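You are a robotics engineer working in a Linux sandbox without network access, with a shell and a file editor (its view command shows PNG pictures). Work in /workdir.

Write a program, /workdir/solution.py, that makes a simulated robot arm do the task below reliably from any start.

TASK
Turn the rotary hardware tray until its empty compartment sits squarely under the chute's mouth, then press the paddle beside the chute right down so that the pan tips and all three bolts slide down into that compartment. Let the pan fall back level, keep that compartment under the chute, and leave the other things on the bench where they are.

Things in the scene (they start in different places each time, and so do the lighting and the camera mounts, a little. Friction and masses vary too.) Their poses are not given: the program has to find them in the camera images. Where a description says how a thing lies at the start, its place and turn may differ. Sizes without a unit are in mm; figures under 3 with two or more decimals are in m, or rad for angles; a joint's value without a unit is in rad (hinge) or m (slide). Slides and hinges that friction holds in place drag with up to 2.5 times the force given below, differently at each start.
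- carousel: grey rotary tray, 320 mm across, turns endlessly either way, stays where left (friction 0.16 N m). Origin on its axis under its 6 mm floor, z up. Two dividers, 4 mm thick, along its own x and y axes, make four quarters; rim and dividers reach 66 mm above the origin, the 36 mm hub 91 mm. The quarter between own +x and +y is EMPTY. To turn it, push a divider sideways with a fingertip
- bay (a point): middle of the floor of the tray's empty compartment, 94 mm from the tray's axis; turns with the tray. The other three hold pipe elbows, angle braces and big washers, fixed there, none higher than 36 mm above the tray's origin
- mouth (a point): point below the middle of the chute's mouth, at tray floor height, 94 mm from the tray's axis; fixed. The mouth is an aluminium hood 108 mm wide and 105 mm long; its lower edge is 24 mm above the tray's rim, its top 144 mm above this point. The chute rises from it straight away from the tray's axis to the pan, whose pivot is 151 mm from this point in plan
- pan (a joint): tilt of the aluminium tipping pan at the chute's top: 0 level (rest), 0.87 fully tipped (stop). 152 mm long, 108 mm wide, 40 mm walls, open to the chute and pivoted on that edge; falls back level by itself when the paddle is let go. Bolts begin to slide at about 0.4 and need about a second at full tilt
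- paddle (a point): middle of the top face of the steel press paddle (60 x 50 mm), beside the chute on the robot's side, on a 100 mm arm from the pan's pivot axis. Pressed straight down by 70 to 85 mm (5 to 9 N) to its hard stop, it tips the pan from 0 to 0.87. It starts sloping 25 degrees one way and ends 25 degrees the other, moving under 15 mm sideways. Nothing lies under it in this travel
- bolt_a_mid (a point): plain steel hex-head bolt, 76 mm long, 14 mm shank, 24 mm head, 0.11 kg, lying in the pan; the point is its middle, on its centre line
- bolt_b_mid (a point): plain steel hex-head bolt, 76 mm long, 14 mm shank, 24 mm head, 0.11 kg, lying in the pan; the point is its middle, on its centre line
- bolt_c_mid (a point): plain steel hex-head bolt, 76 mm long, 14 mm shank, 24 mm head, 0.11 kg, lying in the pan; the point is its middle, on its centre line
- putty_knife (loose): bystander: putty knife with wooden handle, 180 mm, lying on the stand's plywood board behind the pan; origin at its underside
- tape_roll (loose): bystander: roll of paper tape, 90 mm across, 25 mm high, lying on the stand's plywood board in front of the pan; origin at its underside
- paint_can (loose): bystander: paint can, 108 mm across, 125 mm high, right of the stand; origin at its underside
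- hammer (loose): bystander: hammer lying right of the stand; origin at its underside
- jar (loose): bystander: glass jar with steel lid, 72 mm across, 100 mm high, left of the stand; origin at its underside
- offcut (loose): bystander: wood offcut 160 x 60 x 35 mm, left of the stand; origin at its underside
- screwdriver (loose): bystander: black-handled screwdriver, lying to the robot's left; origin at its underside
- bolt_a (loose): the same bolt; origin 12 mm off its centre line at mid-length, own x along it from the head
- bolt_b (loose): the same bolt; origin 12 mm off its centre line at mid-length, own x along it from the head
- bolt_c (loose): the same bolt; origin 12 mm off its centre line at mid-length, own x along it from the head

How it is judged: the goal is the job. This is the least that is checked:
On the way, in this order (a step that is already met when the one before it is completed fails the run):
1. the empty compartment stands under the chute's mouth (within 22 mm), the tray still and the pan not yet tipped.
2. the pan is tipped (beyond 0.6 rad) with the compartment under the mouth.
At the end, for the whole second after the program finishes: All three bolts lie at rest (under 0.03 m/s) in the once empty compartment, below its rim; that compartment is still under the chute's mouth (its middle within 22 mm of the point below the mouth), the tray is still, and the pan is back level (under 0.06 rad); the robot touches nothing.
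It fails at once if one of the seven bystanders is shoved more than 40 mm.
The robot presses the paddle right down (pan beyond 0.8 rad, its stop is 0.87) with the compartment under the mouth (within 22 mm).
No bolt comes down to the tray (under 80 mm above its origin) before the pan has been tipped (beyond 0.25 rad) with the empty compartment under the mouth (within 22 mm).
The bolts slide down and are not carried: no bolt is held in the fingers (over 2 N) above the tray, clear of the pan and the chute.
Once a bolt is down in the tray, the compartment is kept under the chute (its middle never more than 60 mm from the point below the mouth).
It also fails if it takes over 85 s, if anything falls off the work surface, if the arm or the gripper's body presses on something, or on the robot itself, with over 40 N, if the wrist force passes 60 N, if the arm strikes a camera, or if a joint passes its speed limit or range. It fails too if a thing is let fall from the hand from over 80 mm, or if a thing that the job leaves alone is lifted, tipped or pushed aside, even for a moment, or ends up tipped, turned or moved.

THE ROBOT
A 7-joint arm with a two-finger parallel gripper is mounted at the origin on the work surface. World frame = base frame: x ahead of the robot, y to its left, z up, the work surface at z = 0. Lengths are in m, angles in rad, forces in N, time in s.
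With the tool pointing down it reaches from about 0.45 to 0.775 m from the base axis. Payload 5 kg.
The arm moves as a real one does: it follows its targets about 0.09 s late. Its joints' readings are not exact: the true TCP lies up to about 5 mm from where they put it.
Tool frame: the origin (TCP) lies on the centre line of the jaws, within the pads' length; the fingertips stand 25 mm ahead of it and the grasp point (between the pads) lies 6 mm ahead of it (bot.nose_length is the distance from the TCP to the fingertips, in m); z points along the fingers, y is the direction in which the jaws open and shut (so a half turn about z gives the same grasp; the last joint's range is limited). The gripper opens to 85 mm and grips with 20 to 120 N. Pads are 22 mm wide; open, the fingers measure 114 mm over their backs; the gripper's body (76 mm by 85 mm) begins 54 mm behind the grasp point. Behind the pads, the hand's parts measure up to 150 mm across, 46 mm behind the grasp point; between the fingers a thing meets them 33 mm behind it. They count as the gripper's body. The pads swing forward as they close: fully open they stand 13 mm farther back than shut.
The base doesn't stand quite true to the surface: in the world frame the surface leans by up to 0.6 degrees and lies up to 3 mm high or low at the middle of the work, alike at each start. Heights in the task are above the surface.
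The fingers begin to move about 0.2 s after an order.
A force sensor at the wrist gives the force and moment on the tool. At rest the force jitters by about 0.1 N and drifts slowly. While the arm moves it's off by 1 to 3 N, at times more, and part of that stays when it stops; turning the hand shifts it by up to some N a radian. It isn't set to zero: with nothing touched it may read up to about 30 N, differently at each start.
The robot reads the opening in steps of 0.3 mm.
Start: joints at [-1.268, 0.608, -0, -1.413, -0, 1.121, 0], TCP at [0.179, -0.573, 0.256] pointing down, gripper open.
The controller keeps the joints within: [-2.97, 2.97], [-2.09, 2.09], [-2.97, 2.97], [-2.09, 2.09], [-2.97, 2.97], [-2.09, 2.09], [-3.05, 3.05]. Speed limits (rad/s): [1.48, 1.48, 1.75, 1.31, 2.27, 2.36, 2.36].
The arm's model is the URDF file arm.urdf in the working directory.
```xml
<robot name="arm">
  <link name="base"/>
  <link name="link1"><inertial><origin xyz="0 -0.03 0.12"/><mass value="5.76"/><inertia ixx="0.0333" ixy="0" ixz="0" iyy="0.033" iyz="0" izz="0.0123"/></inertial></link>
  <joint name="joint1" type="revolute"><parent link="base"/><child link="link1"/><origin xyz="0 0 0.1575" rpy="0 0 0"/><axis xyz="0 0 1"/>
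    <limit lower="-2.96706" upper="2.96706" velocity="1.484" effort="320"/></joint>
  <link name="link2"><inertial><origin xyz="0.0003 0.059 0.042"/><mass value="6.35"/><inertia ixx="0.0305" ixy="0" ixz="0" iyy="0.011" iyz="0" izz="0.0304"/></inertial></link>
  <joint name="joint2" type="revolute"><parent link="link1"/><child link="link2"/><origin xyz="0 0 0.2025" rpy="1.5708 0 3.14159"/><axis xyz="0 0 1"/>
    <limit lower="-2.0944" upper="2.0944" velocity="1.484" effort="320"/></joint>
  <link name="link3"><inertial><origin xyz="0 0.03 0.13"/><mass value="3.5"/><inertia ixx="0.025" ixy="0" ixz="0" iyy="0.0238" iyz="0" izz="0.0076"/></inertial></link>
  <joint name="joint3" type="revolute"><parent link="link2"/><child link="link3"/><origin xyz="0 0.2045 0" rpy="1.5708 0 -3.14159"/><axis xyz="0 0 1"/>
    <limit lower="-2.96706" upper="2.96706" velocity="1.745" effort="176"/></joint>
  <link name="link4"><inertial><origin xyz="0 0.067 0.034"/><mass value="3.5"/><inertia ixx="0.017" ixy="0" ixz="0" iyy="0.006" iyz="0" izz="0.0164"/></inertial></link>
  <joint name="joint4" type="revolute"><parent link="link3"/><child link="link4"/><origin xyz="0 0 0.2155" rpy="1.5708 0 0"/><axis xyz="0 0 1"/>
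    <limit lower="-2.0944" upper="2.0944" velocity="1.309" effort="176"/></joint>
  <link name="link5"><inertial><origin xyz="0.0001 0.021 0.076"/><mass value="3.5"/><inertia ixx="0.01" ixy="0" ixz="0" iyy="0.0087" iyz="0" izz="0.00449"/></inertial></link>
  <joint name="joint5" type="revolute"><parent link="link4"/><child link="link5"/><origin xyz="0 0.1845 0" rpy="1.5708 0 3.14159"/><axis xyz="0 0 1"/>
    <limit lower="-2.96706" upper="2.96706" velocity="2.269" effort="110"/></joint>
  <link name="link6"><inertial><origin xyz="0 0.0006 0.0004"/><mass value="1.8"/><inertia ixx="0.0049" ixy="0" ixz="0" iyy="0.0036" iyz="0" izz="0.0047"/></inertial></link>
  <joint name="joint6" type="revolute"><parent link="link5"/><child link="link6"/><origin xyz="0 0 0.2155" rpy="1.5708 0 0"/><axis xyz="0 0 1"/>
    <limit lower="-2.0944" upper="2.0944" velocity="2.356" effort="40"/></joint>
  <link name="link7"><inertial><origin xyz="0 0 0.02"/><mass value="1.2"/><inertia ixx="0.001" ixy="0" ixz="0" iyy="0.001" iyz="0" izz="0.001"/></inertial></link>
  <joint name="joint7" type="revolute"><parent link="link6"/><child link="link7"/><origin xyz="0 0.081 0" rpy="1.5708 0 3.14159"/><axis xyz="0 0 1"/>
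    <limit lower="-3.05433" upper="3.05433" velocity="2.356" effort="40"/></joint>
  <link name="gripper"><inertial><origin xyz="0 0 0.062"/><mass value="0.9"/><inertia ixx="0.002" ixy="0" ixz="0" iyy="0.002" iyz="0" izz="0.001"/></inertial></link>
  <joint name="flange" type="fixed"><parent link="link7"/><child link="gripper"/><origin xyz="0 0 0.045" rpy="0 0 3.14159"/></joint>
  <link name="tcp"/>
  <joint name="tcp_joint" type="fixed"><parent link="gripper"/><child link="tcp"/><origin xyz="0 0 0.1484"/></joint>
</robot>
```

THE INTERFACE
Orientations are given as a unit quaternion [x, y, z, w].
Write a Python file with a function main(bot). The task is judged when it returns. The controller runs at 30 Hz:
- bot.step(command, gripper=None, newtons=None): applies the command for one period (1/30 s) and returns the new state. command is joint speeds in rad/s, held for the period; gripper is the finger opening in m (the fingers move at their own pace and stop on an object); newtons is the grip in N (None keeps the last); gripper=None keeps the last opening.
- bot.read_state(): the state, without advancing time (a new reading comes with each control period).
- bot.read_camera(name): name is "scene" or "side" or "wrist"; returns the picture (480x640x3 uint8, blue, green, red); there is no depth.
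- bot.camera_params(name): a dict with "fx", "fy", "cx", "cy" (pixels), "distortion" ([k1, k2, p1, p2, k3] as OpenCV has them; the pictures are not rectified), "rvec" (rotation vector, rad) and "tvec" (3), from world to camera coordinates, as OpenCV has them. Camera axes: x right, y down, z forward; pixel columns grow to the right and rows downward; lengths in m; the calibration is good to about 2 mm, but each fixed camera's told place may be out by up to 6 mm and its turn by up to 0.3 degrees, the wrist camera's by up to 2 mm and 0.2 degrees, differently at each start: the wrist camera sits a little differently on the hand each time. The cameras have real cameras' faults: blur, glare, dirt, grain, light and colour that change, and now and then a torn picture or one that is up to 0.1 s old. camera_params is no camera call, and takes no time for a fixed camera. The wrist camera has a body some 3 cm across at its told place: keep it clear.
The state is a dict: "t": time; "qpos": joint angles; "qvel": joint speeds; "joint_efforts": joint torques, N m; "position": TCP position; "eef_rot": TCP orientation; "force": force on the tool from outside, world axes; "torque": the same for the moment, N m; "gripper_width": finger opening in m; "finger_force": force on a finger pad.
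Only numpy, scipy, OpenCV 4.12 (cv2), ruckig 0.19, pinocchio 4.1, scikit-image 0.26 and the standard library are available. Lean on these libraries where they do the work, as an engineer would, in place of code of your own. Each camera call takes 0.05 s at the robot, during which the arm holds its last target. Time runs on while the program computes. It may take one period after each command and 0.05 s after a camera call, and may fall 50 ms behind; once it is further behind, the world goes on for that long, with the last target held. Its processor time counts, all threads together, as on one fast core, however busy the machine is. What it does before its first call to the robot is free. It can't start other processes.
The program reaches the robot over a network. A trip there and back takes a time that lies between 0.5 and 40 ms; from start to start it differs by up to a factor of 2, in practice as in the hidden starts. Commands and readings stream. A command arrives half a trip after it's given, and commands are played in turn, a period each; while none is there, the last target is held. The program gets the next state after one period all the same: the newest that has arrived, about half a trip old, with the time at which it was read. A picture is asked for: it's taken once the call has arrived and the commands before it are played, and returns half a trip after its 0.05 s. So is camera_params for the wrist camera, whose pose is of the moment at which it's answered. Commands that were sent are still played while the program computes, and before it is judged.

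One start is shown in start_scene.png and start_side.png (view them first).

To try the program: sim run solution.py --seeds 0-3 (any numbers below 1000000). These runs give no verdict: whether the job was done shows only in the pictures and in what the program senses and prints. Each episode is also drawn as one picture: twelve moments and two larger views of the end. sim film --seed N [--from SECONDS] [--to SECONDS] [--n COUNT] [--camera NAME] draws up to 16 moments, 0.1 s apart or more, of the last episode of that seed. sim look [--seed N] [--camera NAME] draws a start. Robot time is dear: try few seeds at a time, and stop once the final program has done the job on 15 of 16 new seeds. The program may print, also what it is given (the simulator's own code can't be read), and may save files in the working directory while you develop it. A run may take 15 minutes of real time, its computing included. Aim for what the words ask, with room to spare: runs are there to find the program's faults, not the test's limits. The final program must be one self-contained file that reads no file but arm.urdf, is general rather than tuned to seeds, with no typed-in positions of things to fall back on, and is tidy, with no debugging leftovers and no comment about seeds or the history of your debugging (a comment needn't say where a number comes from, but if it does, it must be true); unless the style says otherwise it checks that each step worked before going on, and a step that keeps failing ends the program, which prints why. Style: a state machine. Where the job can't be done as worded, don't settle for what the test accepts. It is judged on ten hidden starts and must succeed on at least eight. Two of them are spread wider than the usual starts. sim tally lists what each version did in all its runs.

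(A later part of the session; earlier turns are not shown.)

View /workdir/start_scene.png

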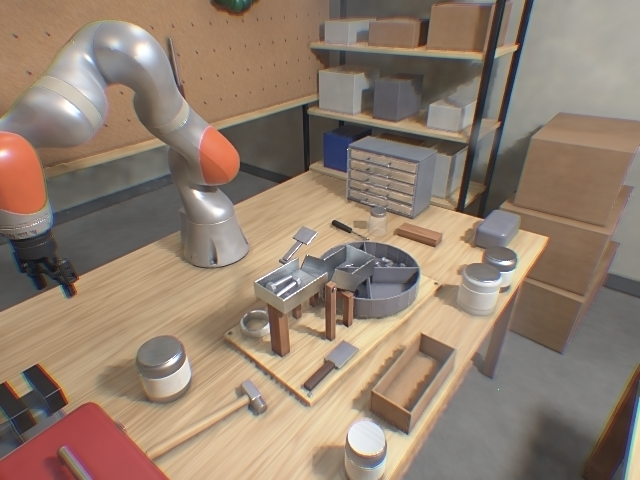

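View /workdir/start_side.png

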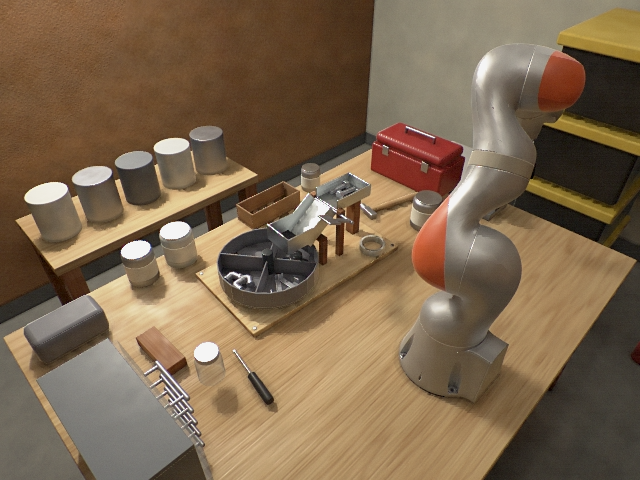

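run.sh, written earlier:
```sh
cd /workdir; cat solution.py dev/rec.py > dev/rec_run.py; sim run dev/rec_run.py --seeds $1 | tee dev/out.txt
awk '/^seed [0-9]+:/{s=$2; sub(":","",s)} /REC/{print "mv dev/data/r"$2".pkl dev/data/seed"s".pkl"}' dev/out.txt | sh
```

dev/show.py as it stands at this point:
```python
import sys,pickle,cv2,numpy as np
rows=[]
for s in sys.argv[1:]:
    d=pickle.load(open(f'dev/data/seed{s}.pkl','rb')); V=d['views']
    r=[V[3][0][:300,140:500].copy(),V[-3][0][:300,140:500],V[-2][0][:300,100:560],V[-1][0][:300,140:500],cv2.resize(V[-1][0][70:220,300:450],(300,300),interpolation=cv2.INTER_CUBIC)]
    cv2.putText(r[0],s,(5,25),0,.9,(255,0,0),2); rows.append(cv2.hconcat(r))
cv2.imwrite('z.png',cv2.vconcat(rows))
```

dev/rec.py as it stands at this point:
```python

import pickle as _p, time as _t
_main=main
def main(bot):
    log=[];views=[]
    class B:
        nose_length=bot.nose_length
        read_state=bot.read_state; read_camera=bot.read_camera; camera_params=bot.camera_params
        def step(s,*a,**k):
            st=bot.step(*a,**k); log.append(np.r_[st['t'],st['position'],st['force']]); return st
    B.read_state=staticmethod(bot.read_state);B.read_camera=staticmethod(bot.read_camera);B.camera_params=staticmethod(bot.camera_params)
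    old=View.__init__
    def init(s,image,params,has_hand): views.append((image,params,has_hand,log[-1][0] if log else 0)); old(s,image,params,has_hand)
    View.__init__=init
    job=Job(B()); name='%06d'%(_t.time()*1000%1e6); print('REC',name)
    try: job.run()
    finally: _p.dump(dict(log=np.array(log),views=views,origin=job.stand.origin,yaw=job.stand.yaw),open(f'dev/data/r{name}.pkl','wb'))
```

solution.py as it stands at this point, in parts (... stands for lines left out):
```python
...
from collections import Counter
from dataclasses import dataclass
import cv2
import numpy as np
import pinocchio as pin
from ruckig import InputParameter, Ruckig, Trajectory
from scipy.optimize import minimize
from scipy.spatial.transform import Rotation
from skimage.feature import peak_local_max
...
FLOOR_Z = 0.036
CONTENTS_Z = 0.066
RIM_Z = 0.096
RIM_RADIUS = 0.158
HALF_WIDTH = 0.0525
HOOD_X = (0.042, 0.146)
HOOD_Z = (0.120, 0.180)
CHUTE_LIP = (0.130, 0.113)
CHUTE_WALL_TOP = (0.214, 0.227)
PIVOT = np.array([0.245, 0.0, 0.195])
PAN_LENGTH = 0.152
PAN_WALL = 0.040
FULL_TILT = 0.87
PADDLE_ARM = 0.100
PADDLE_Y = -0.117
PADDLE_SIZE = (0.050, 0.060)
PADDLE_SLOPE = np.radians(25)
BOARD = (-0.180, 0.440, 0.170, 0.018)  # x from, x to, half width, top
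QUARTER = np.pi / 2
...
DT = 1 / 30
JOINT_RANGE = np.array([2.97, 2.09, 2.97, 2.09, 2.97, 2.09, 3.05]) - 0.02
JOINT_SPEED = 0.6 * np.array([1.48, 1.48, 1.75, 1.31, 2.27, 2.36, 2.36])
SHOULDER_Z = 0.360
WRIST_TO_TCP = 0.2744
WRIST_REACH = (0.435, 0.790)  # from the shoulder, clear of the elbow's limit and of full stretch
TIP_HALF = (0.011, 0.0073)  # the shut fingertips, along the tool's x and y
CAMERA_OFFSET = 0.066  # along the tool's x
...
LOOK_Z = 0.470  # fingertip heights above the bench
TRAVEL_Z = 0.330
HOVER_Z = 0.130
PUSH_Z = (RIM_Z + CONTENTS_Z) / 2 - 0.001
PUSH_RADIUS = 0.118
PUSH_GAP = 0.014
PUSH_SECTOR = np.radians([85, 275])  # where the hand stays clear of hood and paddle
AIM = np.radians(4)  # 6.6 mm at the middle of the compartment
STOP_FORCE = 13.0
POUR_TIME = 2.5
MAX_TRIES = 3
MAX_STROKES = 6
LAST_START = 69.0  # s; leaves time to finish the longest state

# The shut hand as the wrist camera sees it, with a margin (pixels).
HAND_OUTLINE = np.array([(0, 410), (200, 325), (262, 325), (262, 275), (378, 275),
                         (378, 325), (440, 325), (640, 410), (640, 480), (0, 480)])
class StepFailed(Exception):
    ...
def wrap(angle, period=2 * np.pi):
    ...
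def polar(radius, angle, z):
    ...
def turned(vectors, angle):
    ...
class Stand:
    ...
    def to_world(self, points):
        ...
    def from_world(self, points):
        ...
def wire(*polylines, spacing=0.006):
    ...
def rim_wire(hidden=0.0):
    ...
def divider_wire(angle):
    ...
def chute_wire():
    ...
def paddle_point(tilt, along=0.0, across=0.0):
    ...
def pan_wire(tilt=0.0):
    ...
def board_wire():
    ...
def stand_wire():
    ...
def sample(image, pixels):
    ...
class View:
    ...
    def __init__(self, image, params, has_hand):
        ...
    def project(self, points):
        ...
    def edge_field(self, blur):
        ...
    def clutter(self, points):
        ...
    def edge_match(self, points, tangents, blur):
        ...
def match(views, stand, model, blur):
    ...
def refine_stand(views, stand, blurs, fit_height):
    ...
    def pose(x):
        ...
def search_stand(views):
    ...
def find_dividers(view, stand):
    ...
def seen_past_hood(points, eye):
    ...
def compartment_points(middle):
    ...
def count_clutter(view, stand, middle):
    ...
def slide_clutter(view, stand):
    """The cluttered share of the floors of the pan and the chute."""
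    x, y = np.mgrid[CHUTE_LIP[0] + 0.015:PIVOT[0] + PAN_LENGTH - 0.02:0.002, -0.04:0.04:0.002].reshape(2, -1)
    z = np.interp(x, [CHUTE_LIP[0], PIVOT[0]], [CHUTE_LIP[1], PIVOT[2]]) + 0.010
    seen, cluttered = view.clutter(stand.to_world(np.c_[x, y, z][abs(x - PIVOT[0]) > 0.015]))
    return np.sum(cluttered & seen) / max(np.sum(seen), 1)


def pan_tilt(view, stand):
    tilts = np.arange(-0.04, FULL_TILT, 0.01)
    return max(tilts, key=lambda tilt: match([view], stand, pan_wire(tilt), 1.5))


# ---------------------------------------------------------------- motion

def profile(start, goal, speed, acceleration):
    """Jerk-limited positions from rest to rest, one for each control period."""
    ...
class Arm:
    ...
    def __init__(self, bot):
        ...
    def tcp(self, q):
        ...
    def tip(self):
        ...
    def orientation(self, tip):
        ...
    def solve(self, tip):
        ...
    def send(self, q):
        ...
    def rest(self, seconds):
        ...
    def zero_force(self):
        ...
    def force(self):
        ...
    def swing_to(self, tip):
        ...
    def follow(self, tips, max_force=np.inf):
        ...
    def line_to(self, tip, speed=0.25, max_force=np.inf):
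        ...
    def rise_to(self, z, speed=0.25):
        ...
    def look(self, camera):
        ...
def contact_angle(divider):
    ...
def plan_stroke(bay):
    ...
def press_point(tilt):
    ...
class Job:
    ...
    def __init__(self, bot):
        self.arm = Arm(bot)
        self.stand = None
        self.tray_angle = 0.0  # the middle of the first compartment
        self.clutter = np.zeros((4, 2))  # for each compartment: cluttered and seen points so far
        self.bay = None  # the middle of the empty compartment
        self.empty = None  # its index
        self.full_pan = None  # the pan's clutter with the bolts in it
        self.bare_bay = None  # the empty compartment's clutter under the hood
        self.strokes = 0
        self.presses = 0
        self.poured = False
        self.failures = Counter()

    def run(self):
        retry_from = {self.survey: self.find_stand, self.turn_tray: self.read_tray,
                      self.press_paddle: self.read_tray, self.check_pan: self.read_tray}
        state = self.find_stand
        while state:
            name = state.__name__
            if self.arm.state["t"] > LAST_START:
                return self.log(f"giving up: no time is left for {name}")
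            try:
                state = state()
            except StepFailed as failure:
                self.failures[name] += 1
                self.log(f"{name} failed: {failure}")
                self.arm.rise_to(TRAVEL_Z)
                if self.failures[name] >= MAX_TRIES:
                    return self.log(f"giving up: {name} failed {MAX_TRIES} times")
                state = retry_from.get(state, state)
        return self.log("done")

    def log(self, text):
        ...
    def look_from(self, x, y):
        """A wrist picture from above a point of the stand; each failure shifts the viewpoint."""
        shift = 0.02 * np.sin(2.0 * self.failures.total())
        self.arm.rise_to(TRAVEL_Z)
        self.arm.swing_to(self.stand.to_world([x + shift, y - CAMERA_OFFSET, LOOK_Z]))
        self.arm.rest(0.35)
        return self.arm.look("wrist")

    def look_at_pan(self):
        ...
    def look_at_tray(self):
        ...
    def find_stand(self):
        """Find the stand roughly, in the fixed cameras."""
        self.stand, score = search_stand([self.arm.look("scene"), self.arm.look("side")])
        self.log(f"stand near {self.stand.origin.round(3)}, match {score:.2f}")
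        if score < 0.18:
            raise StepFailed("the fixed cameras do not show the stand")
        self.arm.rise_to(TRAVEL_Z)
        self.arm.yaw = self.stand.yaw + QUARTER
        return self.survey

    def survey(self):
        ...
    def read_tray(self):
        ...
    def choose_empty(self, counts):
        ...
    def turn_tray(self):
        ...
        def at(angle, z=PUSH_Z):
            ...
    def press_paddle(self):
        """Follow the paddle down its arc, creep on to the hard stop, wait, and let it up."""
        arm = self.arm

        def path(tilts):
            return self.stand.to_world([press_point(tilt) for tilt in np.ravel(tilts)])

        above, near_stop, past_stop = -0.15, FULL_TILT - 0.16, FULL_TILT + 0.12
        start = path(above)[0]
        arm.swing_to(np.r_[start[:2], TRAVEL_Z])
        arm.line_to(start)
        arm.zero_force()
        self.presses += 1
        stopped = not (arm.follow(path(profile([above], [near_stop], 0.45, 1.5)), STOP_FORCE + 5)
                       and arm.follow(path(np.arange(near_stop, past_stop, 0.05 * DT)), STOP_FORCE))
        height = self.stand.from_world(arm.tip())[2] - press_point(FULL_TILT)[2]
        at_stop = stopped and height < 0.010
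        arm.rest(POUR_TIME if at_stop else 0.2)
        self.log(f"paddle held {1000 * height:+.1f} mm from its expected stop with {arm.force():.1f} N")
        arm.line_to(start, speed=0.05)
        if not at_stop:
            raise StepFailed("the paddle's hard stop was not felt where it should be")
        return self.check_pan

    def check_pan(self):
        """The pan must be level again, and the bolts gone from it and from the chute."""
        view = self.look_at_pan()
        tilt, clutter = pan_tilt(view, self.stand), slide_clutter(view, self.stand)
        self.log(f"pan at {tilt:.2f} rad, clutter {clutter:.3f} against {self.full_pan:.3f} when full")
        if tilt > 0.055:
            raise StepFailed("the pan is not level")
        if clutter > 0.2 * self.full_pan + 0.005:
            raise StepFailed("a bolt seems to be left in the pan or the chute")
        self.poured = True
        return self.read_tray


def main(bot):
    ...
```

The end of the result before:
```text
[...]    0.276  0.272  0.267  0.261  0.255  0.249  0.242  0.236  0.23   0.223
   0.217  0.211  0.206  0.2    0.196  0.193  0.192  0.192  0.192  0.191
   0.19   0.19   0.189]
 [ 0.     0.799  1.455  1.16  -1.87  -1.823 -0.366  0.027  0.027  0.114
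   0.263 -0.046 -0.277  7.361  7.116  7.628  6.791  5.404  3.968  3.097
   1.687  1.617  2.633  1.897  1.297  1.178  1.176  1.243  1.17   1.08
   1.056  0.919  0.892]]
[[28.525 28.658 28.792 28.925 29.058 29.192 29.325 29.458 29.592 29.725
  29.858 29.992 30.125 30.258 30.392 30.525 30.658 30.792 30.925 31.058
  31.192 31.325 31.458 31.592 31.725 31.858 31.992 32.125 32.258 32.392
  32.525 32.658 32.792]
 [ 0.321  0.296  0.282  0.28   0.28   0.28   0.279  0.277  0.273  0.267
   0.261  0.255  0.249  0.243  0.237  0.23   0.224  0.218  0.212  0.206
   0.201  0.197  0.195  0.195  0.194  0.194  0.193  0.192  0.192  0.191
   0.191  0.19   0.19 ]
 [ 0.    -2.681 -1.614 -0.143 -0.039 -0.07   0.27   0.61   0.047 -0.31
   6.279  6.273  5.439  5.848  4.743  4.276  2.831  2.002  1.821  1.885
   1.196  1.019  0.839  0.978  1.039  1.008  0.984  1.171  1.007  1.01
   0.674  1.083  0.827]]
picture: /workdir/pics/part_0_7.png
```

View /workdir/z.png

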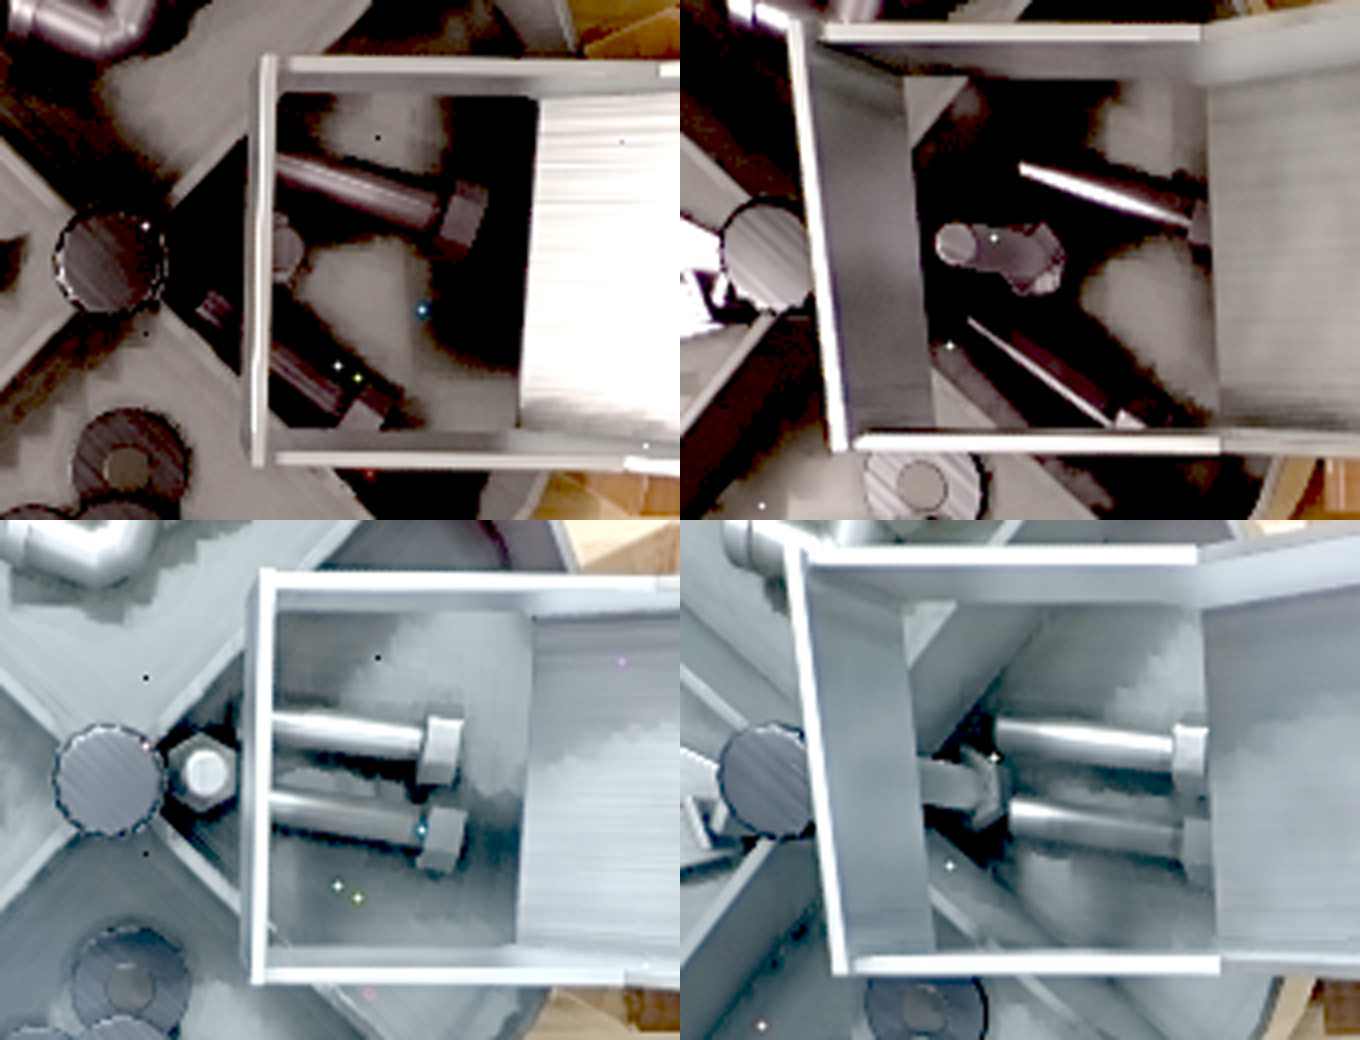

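```bash
cd /workdir; cat > dev/planar.py <<'E'
import numpy as np
rng=np.random.default_rng(0)
rates=np.array([.08,.2,.45,.9,1.6]);N=120
rate=np.repeat(rates,N);n=len(rate)
mu=rng.uniform(.25,.45,n);muf=rng.uniform(.25,.7,n);zeta=rng.uniform(.4,1,n)
m=.11;I=m*.0225**2;g=9.81;c=.026
hr=rng.uniform(.012,.0138,n)
bx=np.array([0,0,.014,.014,.076,.076])-c
by=np.c_[-hr,hr,-hr,hr,np.full(n,-.007),np.full(n,.007)]
piv=np.array([.245,.195]);lip=np.array([.130,.113]);sl=np.arctan2(.082,.115)
t0=np.arctan(mu)-.02; s=rng.uniform(.075,.09,n); th=t0-np.arctan((hr-.007)/.062); h=hr-.012*(hr-.007)/.062
x=piv[0]+s*np.cos(t0)-h*np.sin(t0);z=piv[1]+s*np.sin(t0)+h*np.cos(t0)
vx=-rate*(z-piv[1]);vz=rate*(x-piv[0]);w=rate.copy();dt=4e-5;k=2e4;cd=2*zeta*np.sqrt(k*m/3)
mx=np.zeros(n);ve=np.zeros(n);tilt=t0.copy()
def con(d,nx,nz,rx,rz,ux,uz,mu):
    vn=ux*nx+uz*nz;vt=-ux*nz+uz*nx
    f=np.where((d>0)&(d<.006),np.maximum(k*d-cd[:,None]*vn,0),0);ft=-np.clip(vt*150,-mu[:,None]*f,mu[:,None]*f)
    fx=f*nx-ft*nz;fz=f*nz+ft*nx
    return np.array([fx.sum(1),fz.sum(1),(rx*fz-rz*fx).sum(1)])
for i in range(int(2.6/dt)):
    r=np.where(tilt<.72,rate,.05);tilt=tilt+r*dt;T=tilt[:,None]
    C,S=np.cos(th)[:,None],np.sin(th)[:,None];rx=C*bx-S*by;rz=S*bx+C*by;px=x[:,None]+rx;pz=z[:,None]+rz
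    ux=vx[:,None]-w[:,None]*rz;uz=vz[:,None]+w[:,None]*rx;dx=px-piv[0];dz=pz-piv[1]
    F=con(np.where(dx>0,dx*np.sin(T)-dz*np.cos(T),-1),-np.sin(T),np.cos(T),rx,rz,ux+r[:,None]*dz,uz-r[:,None]*dx,mu)
    F+=con(np.where((dx<=0)&(px>lip[0]),dx*np.sin(sl)-dz*np.cos(sl),-1),-np.sin(sl),np.cos(sl),rx,rz,ux,uz,mu)
    F+=con(.036-pz,0,1,rx,rz,ux,uz,muf)+con(.018-px,1,0,rx,rz,ux,uz,muf)
    for e in (lip,piv):
        lx=(e[0]-x)[:,None];lz=(e[1]-z)[:,None];a=lx*C+lz*S+c;b=-lx*S+lz*C
        F+=con(np.where((a>.014)&(a<.076),b+.007,-1),-S,C,lx,lz,vx[:,None]-w[:,None]*lz,vz[:,None]+w[:,None]*lx,mu)
    vx+=F[0]/m*dt;vz+=(F[1]/m-g)*dt;w+=F[2]/I*dt;x+=vx*dt;z+=vz*dt;th+=w*dt
    mx=np.maximum(mx,th);ve=np.where((ve==0)&(x<lip[0]),np.hypot(vx,vz),ve)
for j,r in enumerate(rates):
    q=slice(j*N,j*N+N);print(r,'exit',ve[q].mean().round(2),'max pitch',np.degrees(np.percentile(mx[q],[10,50,90])).round(),'standing',(np.sin(th[q])>.8).mean().round(2))
E
time python3 dev/planar.py
```

```text
0.08 exit 0.95 max pitch [110. 114. 117.] standing 0.99
0.2 exit 0.99 max pitch [109. 112. 116.] standing 0.99
0.45 exit 1.04 max pitch [107. 110. 113.] standing 0.99
0.9 exit 1.11 max pitch [104. 108. 110.] standing 0.99
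1.6 exit 1.16 max pitch [101. 106. 109.] standing 0.98

real	0m34.574s
user	0m34.855s
sys	0m0.016s
```

```bash
cd /workdir; sim film --seed 7 --from 30.6 --to 31.7 --n 12 --camera wrist
```

View /workdir/pics/part_0_7.png

```text
picture: /workdir/pics/part_1_7.png
```

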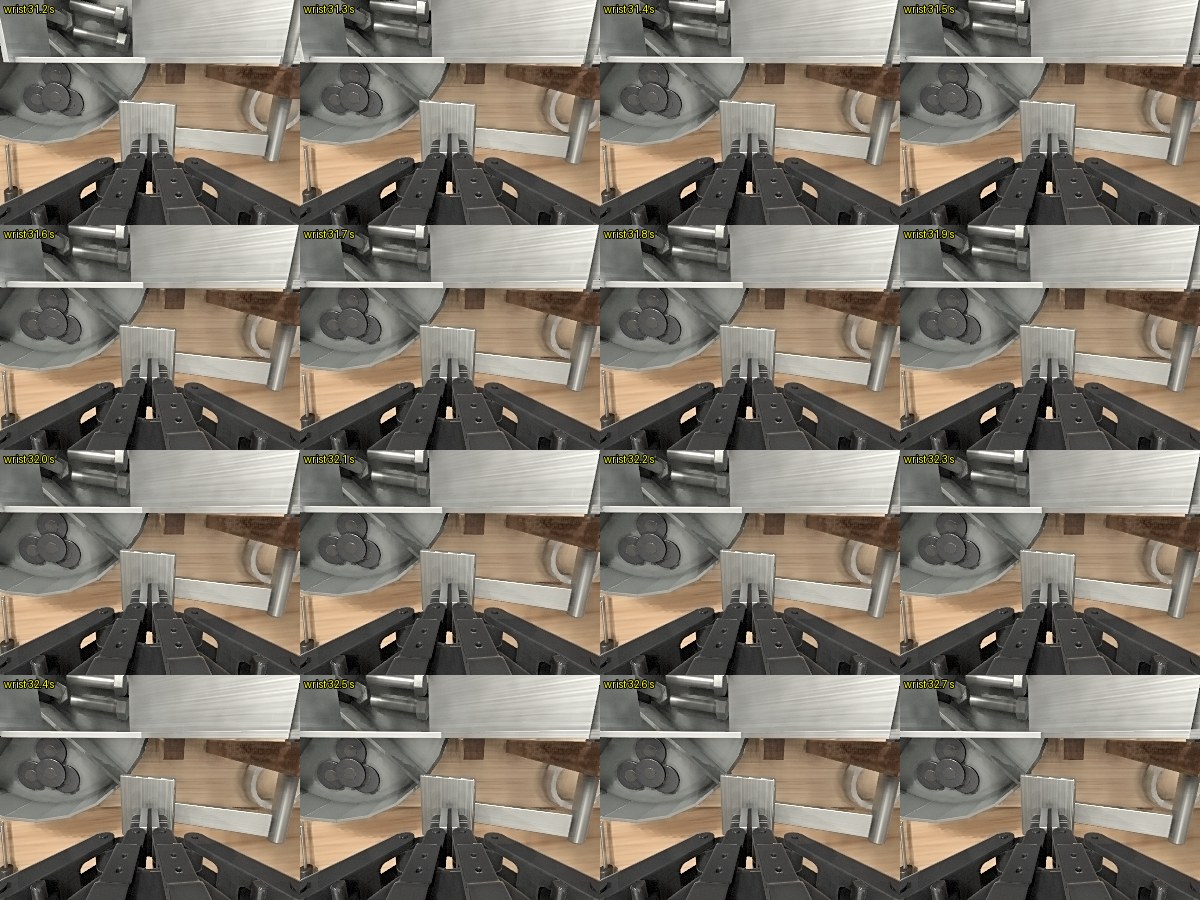

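View /workdir/pics/part_1_7.png

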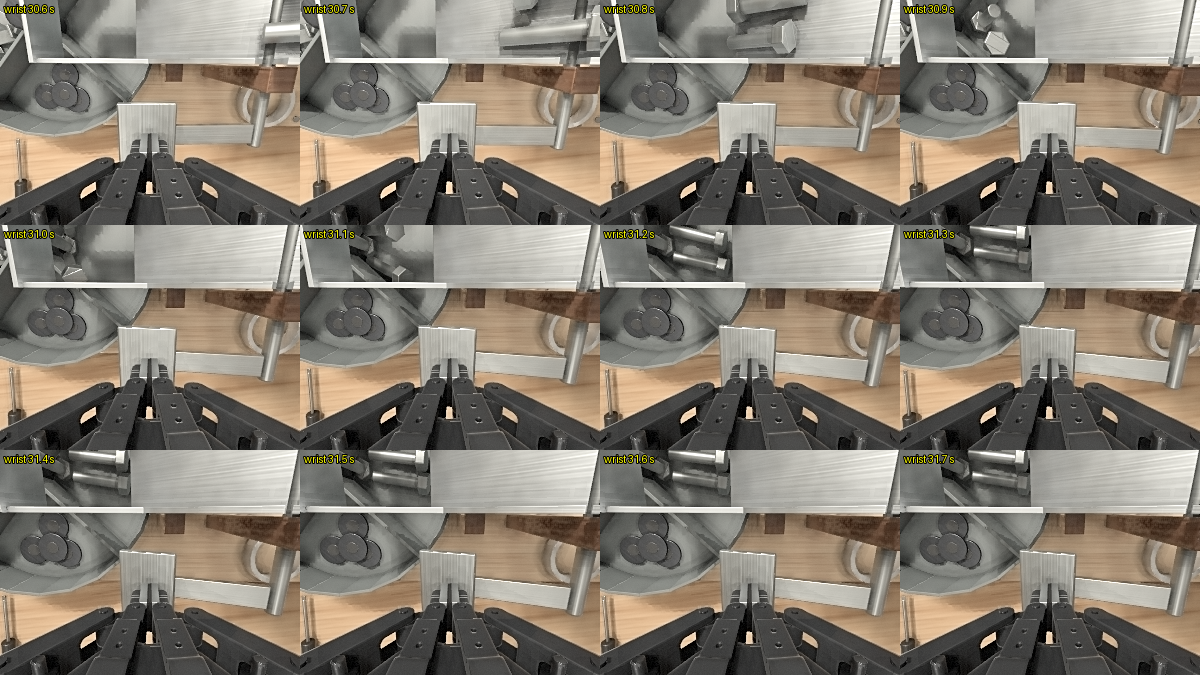

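```bash
cd /workdir; python3 - <<'E'
s=open('solution.py').read()
def rep(a,b):
    global s
    assert s.count(a)==1,a
    s=s.replace(a,b)
rep('''        self.stand, score = search_stand([self.arm.look("scene"), self.arm.look("side")])
''','''        scene = self.arm.look("scene")
        self.stand, score = search_stand([scene, self.arm.look("side")])
''')
rep('''        self.arm.rise_to(TRAVEL_Z)
        self.arm.yaw''','''        self.stand_in_scene, _ = refine_stand([scene], self.stand, (1.5, 1), fit_height=False)
        self.arm.rise_to(TRAVEL_Z)
        self.arm.yaw''')
rep('''        self.tray_angle = 0.0''','''        self.stand_in_scene = None  # as the scene camera has it, that camera's own error included
        self.tray_angle = 0.0''')
rep('''def pan_tilt(view, stand):
    tilts = np.arange(-0.04, FULL_TILT, 0.01)
    return max(tilts, key=lambda tilt: match([view], stand, pan_wire(tilt), 1.5))
''','''def pan_tilt(view, stand):
    tilts = np.arange(-0.05, FULL_TILT + 0.08, 0.01)
    return max(tilts, key=lambda tilt: match([view], stand, pan_wire(tilt), 1.0))
''')
a=s.index("        above, near_stop");b=s.index("        if tilt > 0.055")
s=s[:a]+'''        above, touched, near_stop, past_stop = -0.15, 0.10, FULL_TILT - 0.16, FULL_TILT + 0.12
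        start = path(above)[0]
        arm.swing_to(np.r_[start[:2], TRAVEL_Z])
        arm.line_to(start)
        arm.zero_force()
        self.presses += 1
        stopped = not (arm.follow(path(profile([above], [touched], 0.35, 1.5)), PRESS_FORCE)
                       and arm.follow(path(profile([touched], [near_stop], 1.5, 7.0)), PRESS_FORCE)
                       and arm.follow(path(np.arange(near_stop, past_stop, 0.05 * DT)), STOP_FORCE))
        arm.rest(POUR_TIME)
        tilt = pan_tilt(arm.look("scene"), self.stand_in_scene)
        self.log(f"pan held at {tilt:.2f} rad with {arm.force():.1f} N")
        arm.line_to(start, speed=0.05)
        if not stopped or tilt < 0.8:
            raise StepFailed("the paddle did not come down to its hard stop")
        return self.check_pan

    def check_pan(self):
        """The pan must be level again, and the bolts gone from it and from the chute."""
        clutter = slide_clutter(self.look_at_pan(), self.stand)
        tilt = pan_tilt(self.arm.look("scene"), self.stand_in_scene)
        self.log(f"pan at {tilt:.2f} rad, clutter {clutter:.3f} against {self.full_pan:.3f} when full")
'''+s[b:]
rep("STOP_FORCE = 13.0","PRESS_FORCE = 22.0\nSTOP_FORCE = 13.0")
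rep("POUR_TIME = 2.5","POUR_TIME = 2.0")
open('solution.py','w').write(s)
E
cat > dev/show.py <<'E'
import sys,pickle,cv2,numpy as np
T=[]
for s in sys.argv[1:]:
    d=pickle.load(open(f'dev/data/seed{s}.pkl','rb')); V=[v for v in d['views'] if v[2]]
    def g(im):
        e=np.clip(np.log(.45)/np.log(np.median(im)/255+.01),.35,1.3)
        return cv2.resize((255*(im/255.)**e).astype(np.uint8),None,fx=3,fy=3,interpolation=cv2.INTER_CUBIC)
    t=cv2.hconcat([g(V[-1][0][55:215,280:440]),g(V[-2][0][25:185,100:260])])
    cv2.putText(t,s,(5,30),0,1,(0,255,0),2); T.append(t)
if len(T)%2:T.append(T[0]*0)
cv2.imwrite('z.png',cv2.vconcat([cv2.hconcat(T[i:i+2]) for i in range(0,len(T),2)]))
E
sh dev/run.sh 4-7; python3 dev/show.py 4 5 6 7
```

View /workdir/z.png

```text
seed 4: ran (33.83 s, 0.85 s of it while the program computed)
  peaks (forces smoothed over 0.04 s; joint_speed as a share of its limit): {'wrist_N': 23.23, 'joint_speed': 0.6}
  printed:
    REC 499465
    [  0.0 s] stand near [0.563 0.185 0.   ], match 0.34
    [  5.2 s] stand at [ 0.5709  0.1799 -0.0021], yaw -99.8, match 0.46
    [  6.2 s] bay 107.0 deg from the mouth, dividers 0.62, clutter [0.5  0.   0.5  0.66]
    [ 17.1 s] bay -0.5 deg from the mouth, dividers 0.62, clutter [0.28 0.02 0.55 0.48]
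    [ 26.2 s] pan held at 0.89 rad with 23.2 N
    [ 30.5 s] pan at -0.01 rad, clutter 0.000 against 0.094 when full
    [ 32.3 s] bay -0.5 deg from the mouth, dividers 0.65, clutter [0.3  0.19 0.56 0.47]
    [ 32.3 s] done
seed 5: ran (55.55 s, 0.93 s of it while the program computed)
  peaks (forces smoothed over 0.04 s; joint_speed as a share of its limit): {'wrist_N': 22.1, 'joint_speed': 0.6}
  printed:
    REC 499465
    [  0.0 s] stand near [0.529 0.131 0.   ], match 0.43
    [  5.0 s] stand at [ 0.5344  0.1316 -0.0026], yaw -80.5, match 0.57
    [  6.0 s] bay -102.0 deg from the mouth, dividers 0.78, clutter [0.73 0.65 0.63 0.06]
    [ 16.8 s] bay 0.5 deg from the mouth, dividers 0.72, clutter [0.74 0.73 0.75 0.31]
    [ 25.3 s] pan held at 0.61 rad with 22.1 N
    [ 27.6 s] press_paddle failed: the paddle did not come down to its hard stop
    [ 29.7 s] bay 0.5 deg from the mouth, dividers 0.72, clutter [0.74 0.74 0.79 0.68]
    [ 38.3 s] pan held at 0.61 rad with 21.9 N
    [ 40.6 s] press_paddle failed: the paddle did not come down to its hard stop
    [ 42.7 s] bay 0.5 deg from the mouth, dividers 0.76, clutter [0.75 0.72 0.71 0.66]
    [ 51.2 s] pan held at 0.61 rad with 22.1 N
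    [ 53.5 s] press_paddle failed: the paddle did not come down to its hard stop
    [ 54.2 s] giving up: press_paddle failed 3 times
seed 6: ran (43.85 s, 0.94 s of it while the program computed)
  peaks (forces smoothed over 0.04 s; joint_speed as a share of its limit): {'wrist_N': 20.78, 'joint_speed': 0.6}
  printed:
    REC 499470
    [  0.0 s] stand near [0.586 0.123 0.   ], match 0.32
    [  5.1 s] stand at [0.5843 0.122  0.0024], yaw -104.1, match 0.45
    [  6.0 s] bay -158.0 deg from the mouth, dividers 0.58, clutter [0.47 0.15 0.   0.46]
    [ 17.4 s] bay -31.5 deg from the mouth, dividers 0.58, clutter [0.41 0.06 0.02 0.48]
    [ 26.2 s] bay 1.0 deg from the mouth, dividers 0.54, clutter [0.42 0.11 0.01 0.47]
    [ 36.1 s] pan held at 0.90 rad with 21.0 N
    [ 40.5 s] pan at -0.01 rad, clutter 0.000 against 0.115 when full
    [ 42.3 s] bay 1.0 deg from the mouth, dividers 0.57, clutter [0.46 0.1  0.51 0.49]
    [ 42.3 s] done
seed 7: ran (43.7 s, 0.96 s of it while the program computed)
  peaks (forces smoothed over 0.04 s; joint_speed as a share of its limit): {'wrist_N': 20.3, 'joint_speed': 0.6}
  printed:
    REC 499465
    [  0.0 s] stand near [0.582 0.216 0.   ], match 0.42
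    [  5.2 s] stand at [ 5.828e-01  2.120e-01 -5.000e-04], yaw -96.9, match 0.54
    [  6.2 s] bay -161.5 deg from the mouth, dividers 0.79, clutter [0.59 0.47 0.   0.69]
    [ 17.8 s] bay -30.5 deg from the mouth, dividers 0.76, clutter [0.54 0.33 0.09 0.64]
    [ 26.6 s] bay 2.0 deg from the mouth, dividers 0.68, clutter [0.57 0.44 0.09 0.67]
    [ 36.0 s] pan held at 0.89 rad with 20.1 N
    [ 40.4 s] pan at 0.00 rad, clutter 0.000 against 0.198 when full
    [ 42.1 s] bay 2.0 deg from the mouth, dividers 0.69, clutter [0.56 0.44 0.68 0.68]
    [ 42.1 s] done
seed 4 drawn, picture: /workdir/pics/film_17_4.png
seed 5 drawn, picture: /workdir/pics/film_17_5.png
seed 6 drawn, picture: /workdir/pics/film_17_6.png
seed 7 drawn, picture: /workdir/pics/film_17_7.png
4 run
mv: cannot stat 'dev/data/r499465.pkl': No such file or directory
mv: cannot stat 'dev/data/r499465.pkl': No such file or directory
```

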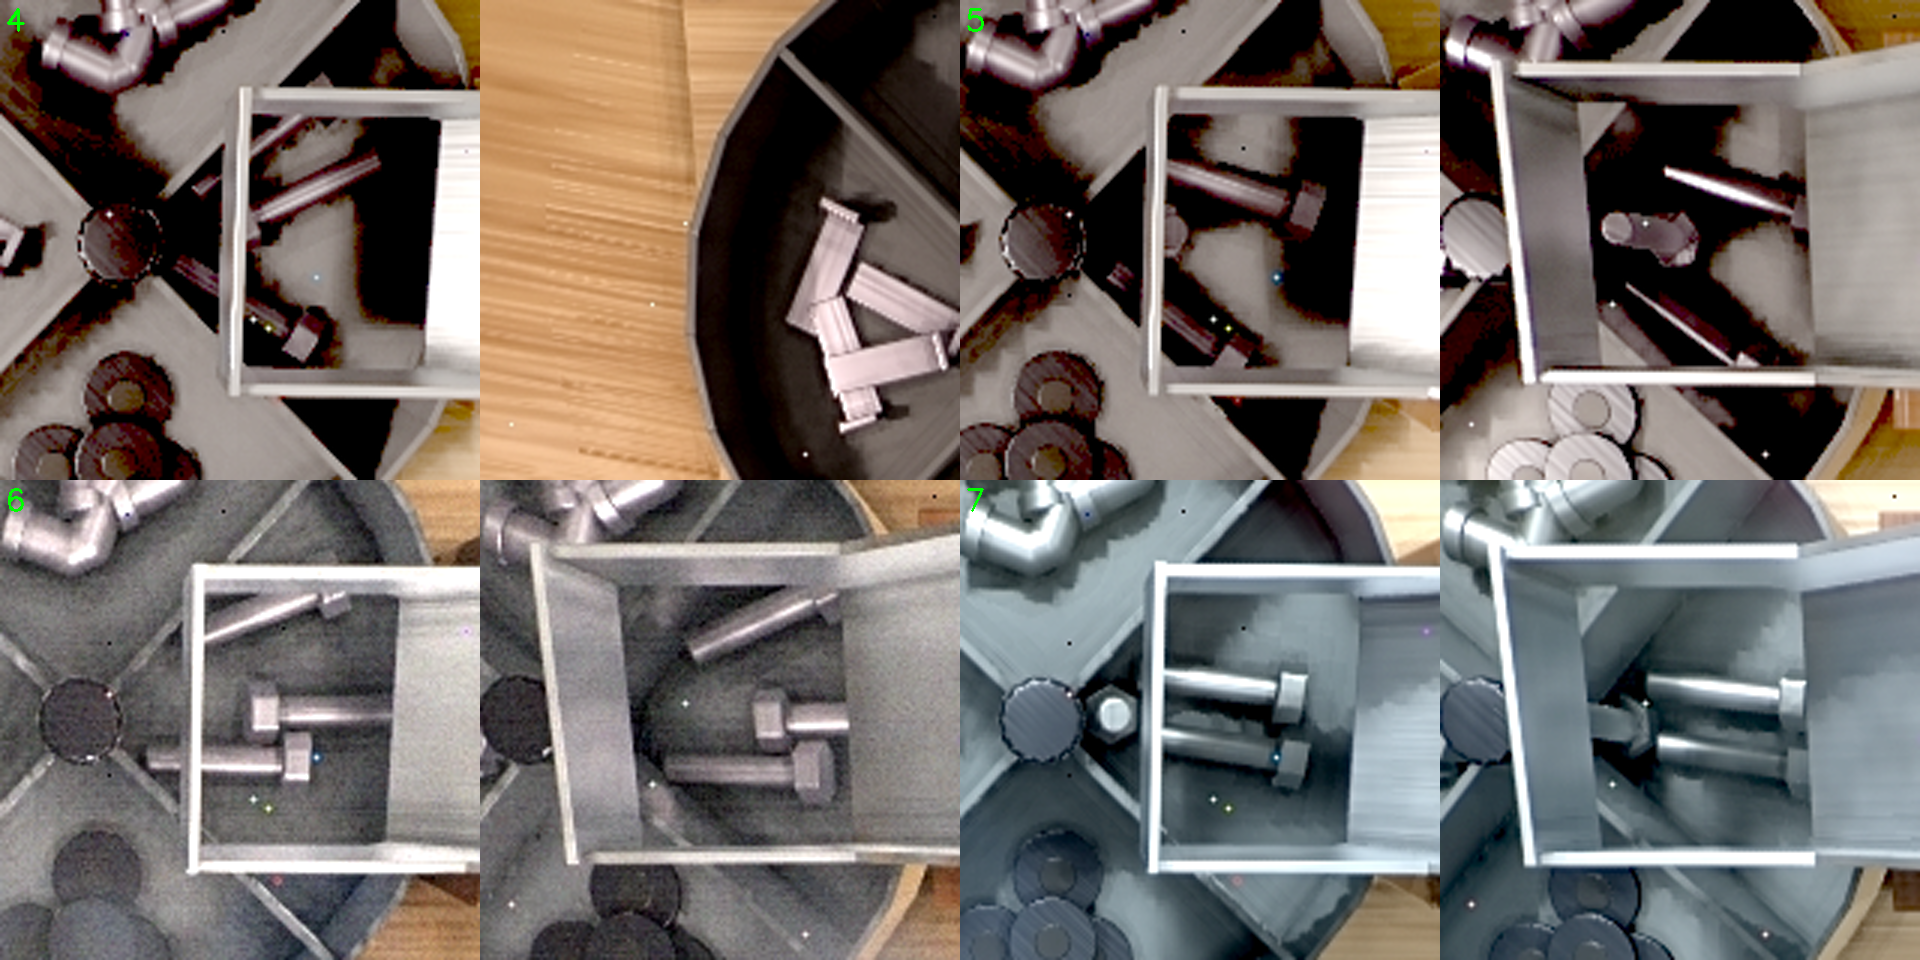

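```bash
cd /workdir; mv dev/data/seed4.pkl dev/data/seed5.pkl; sed -i "s/name='%06d'%(_t.time()\*1000%1e6)/name='%09d'%(abs(bot.read_state()['force']).sum()*1e7)/" dev/rec.py; cat > dev/t3.py <<'E'
import sys,pickle; sys.path.insert(0,'.');sys.path.insert(0,'dev')
from solution import *
T=[]
for s in (5,6):
    d=pickle.load(open(f'dev/data/seed{s}.pkl','rb'));V=[View(*v[:3]) for v in d['views'] if not v[2]]
    st,_=search_stand(V[:2]);st,_=refine_stand([V[0]],st,(1.5,1),False);v=V[2]
    print([round(match([v],st,pan_wire(t),1.0),2).item() for t in np.arange(0,.96,.03)])
    im=cv2.resize(v.image,None,fx=5,fy=5,interpolation=cv2.INTER_CUBIC);T.append(im[900:1600,1100:2000].copy())
    for t,c in((.87,(0,255,0)),(.61,(0,0,255))):
        for p in v.project(st.to_world(pan_wire(t)[0])): cv2.circle(im,tuple(((p+.5)*5).astype(int).tolist()),1,c,-1)
    T.append(im[900:1600,1100:2000])
cv2.imwrite('z.png',cv2.vconcat([cv2.hconcat(T[:2]),cv2.hconcat(T[2:])]))
cv2.imwrite('z2.png',cv2.hconcat([cv2.resize(cv2.imread(f'pics/film_17_{s}.png')[700:900,250:450],None,fx=3,fy=3,interpolation=cv2.INTER_CUBIC) for s in (4,5,7)]))
E
python3 dev/t3.py
```

View /workdir/z.png

View /workdir/z2.png

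```text
[-0.05, -0.06, -0.07, -0.08, -0.09, -0.11, -0.12, -0.12, -0.09, -0.04, 0.02, 0.09, 0.18, 0.21, 0.18, 0.15, 0.12, 0.14, 0.18, 0.27, 0.35, 0.35, 0.23, 0.1, 0.07, 0.09, 0.1, 0.11, 0.16, 0.22, 0.2, 0.12]
[-0.03, -0.02, -0.02, -0.02, -0.03, -0.04, -0.05, -0.06, -0.07, -0.09, -0.1, -0.1, -0.09, -0.08, -0.06, -0.04, -0.02, 0.01, 0.03, 0.06, 0.09, 0.09, 0.03, -0.04, -0.07, -0.07, -0.05, -0.03, 0.06, 0.22, 0.3, 0.23]
```

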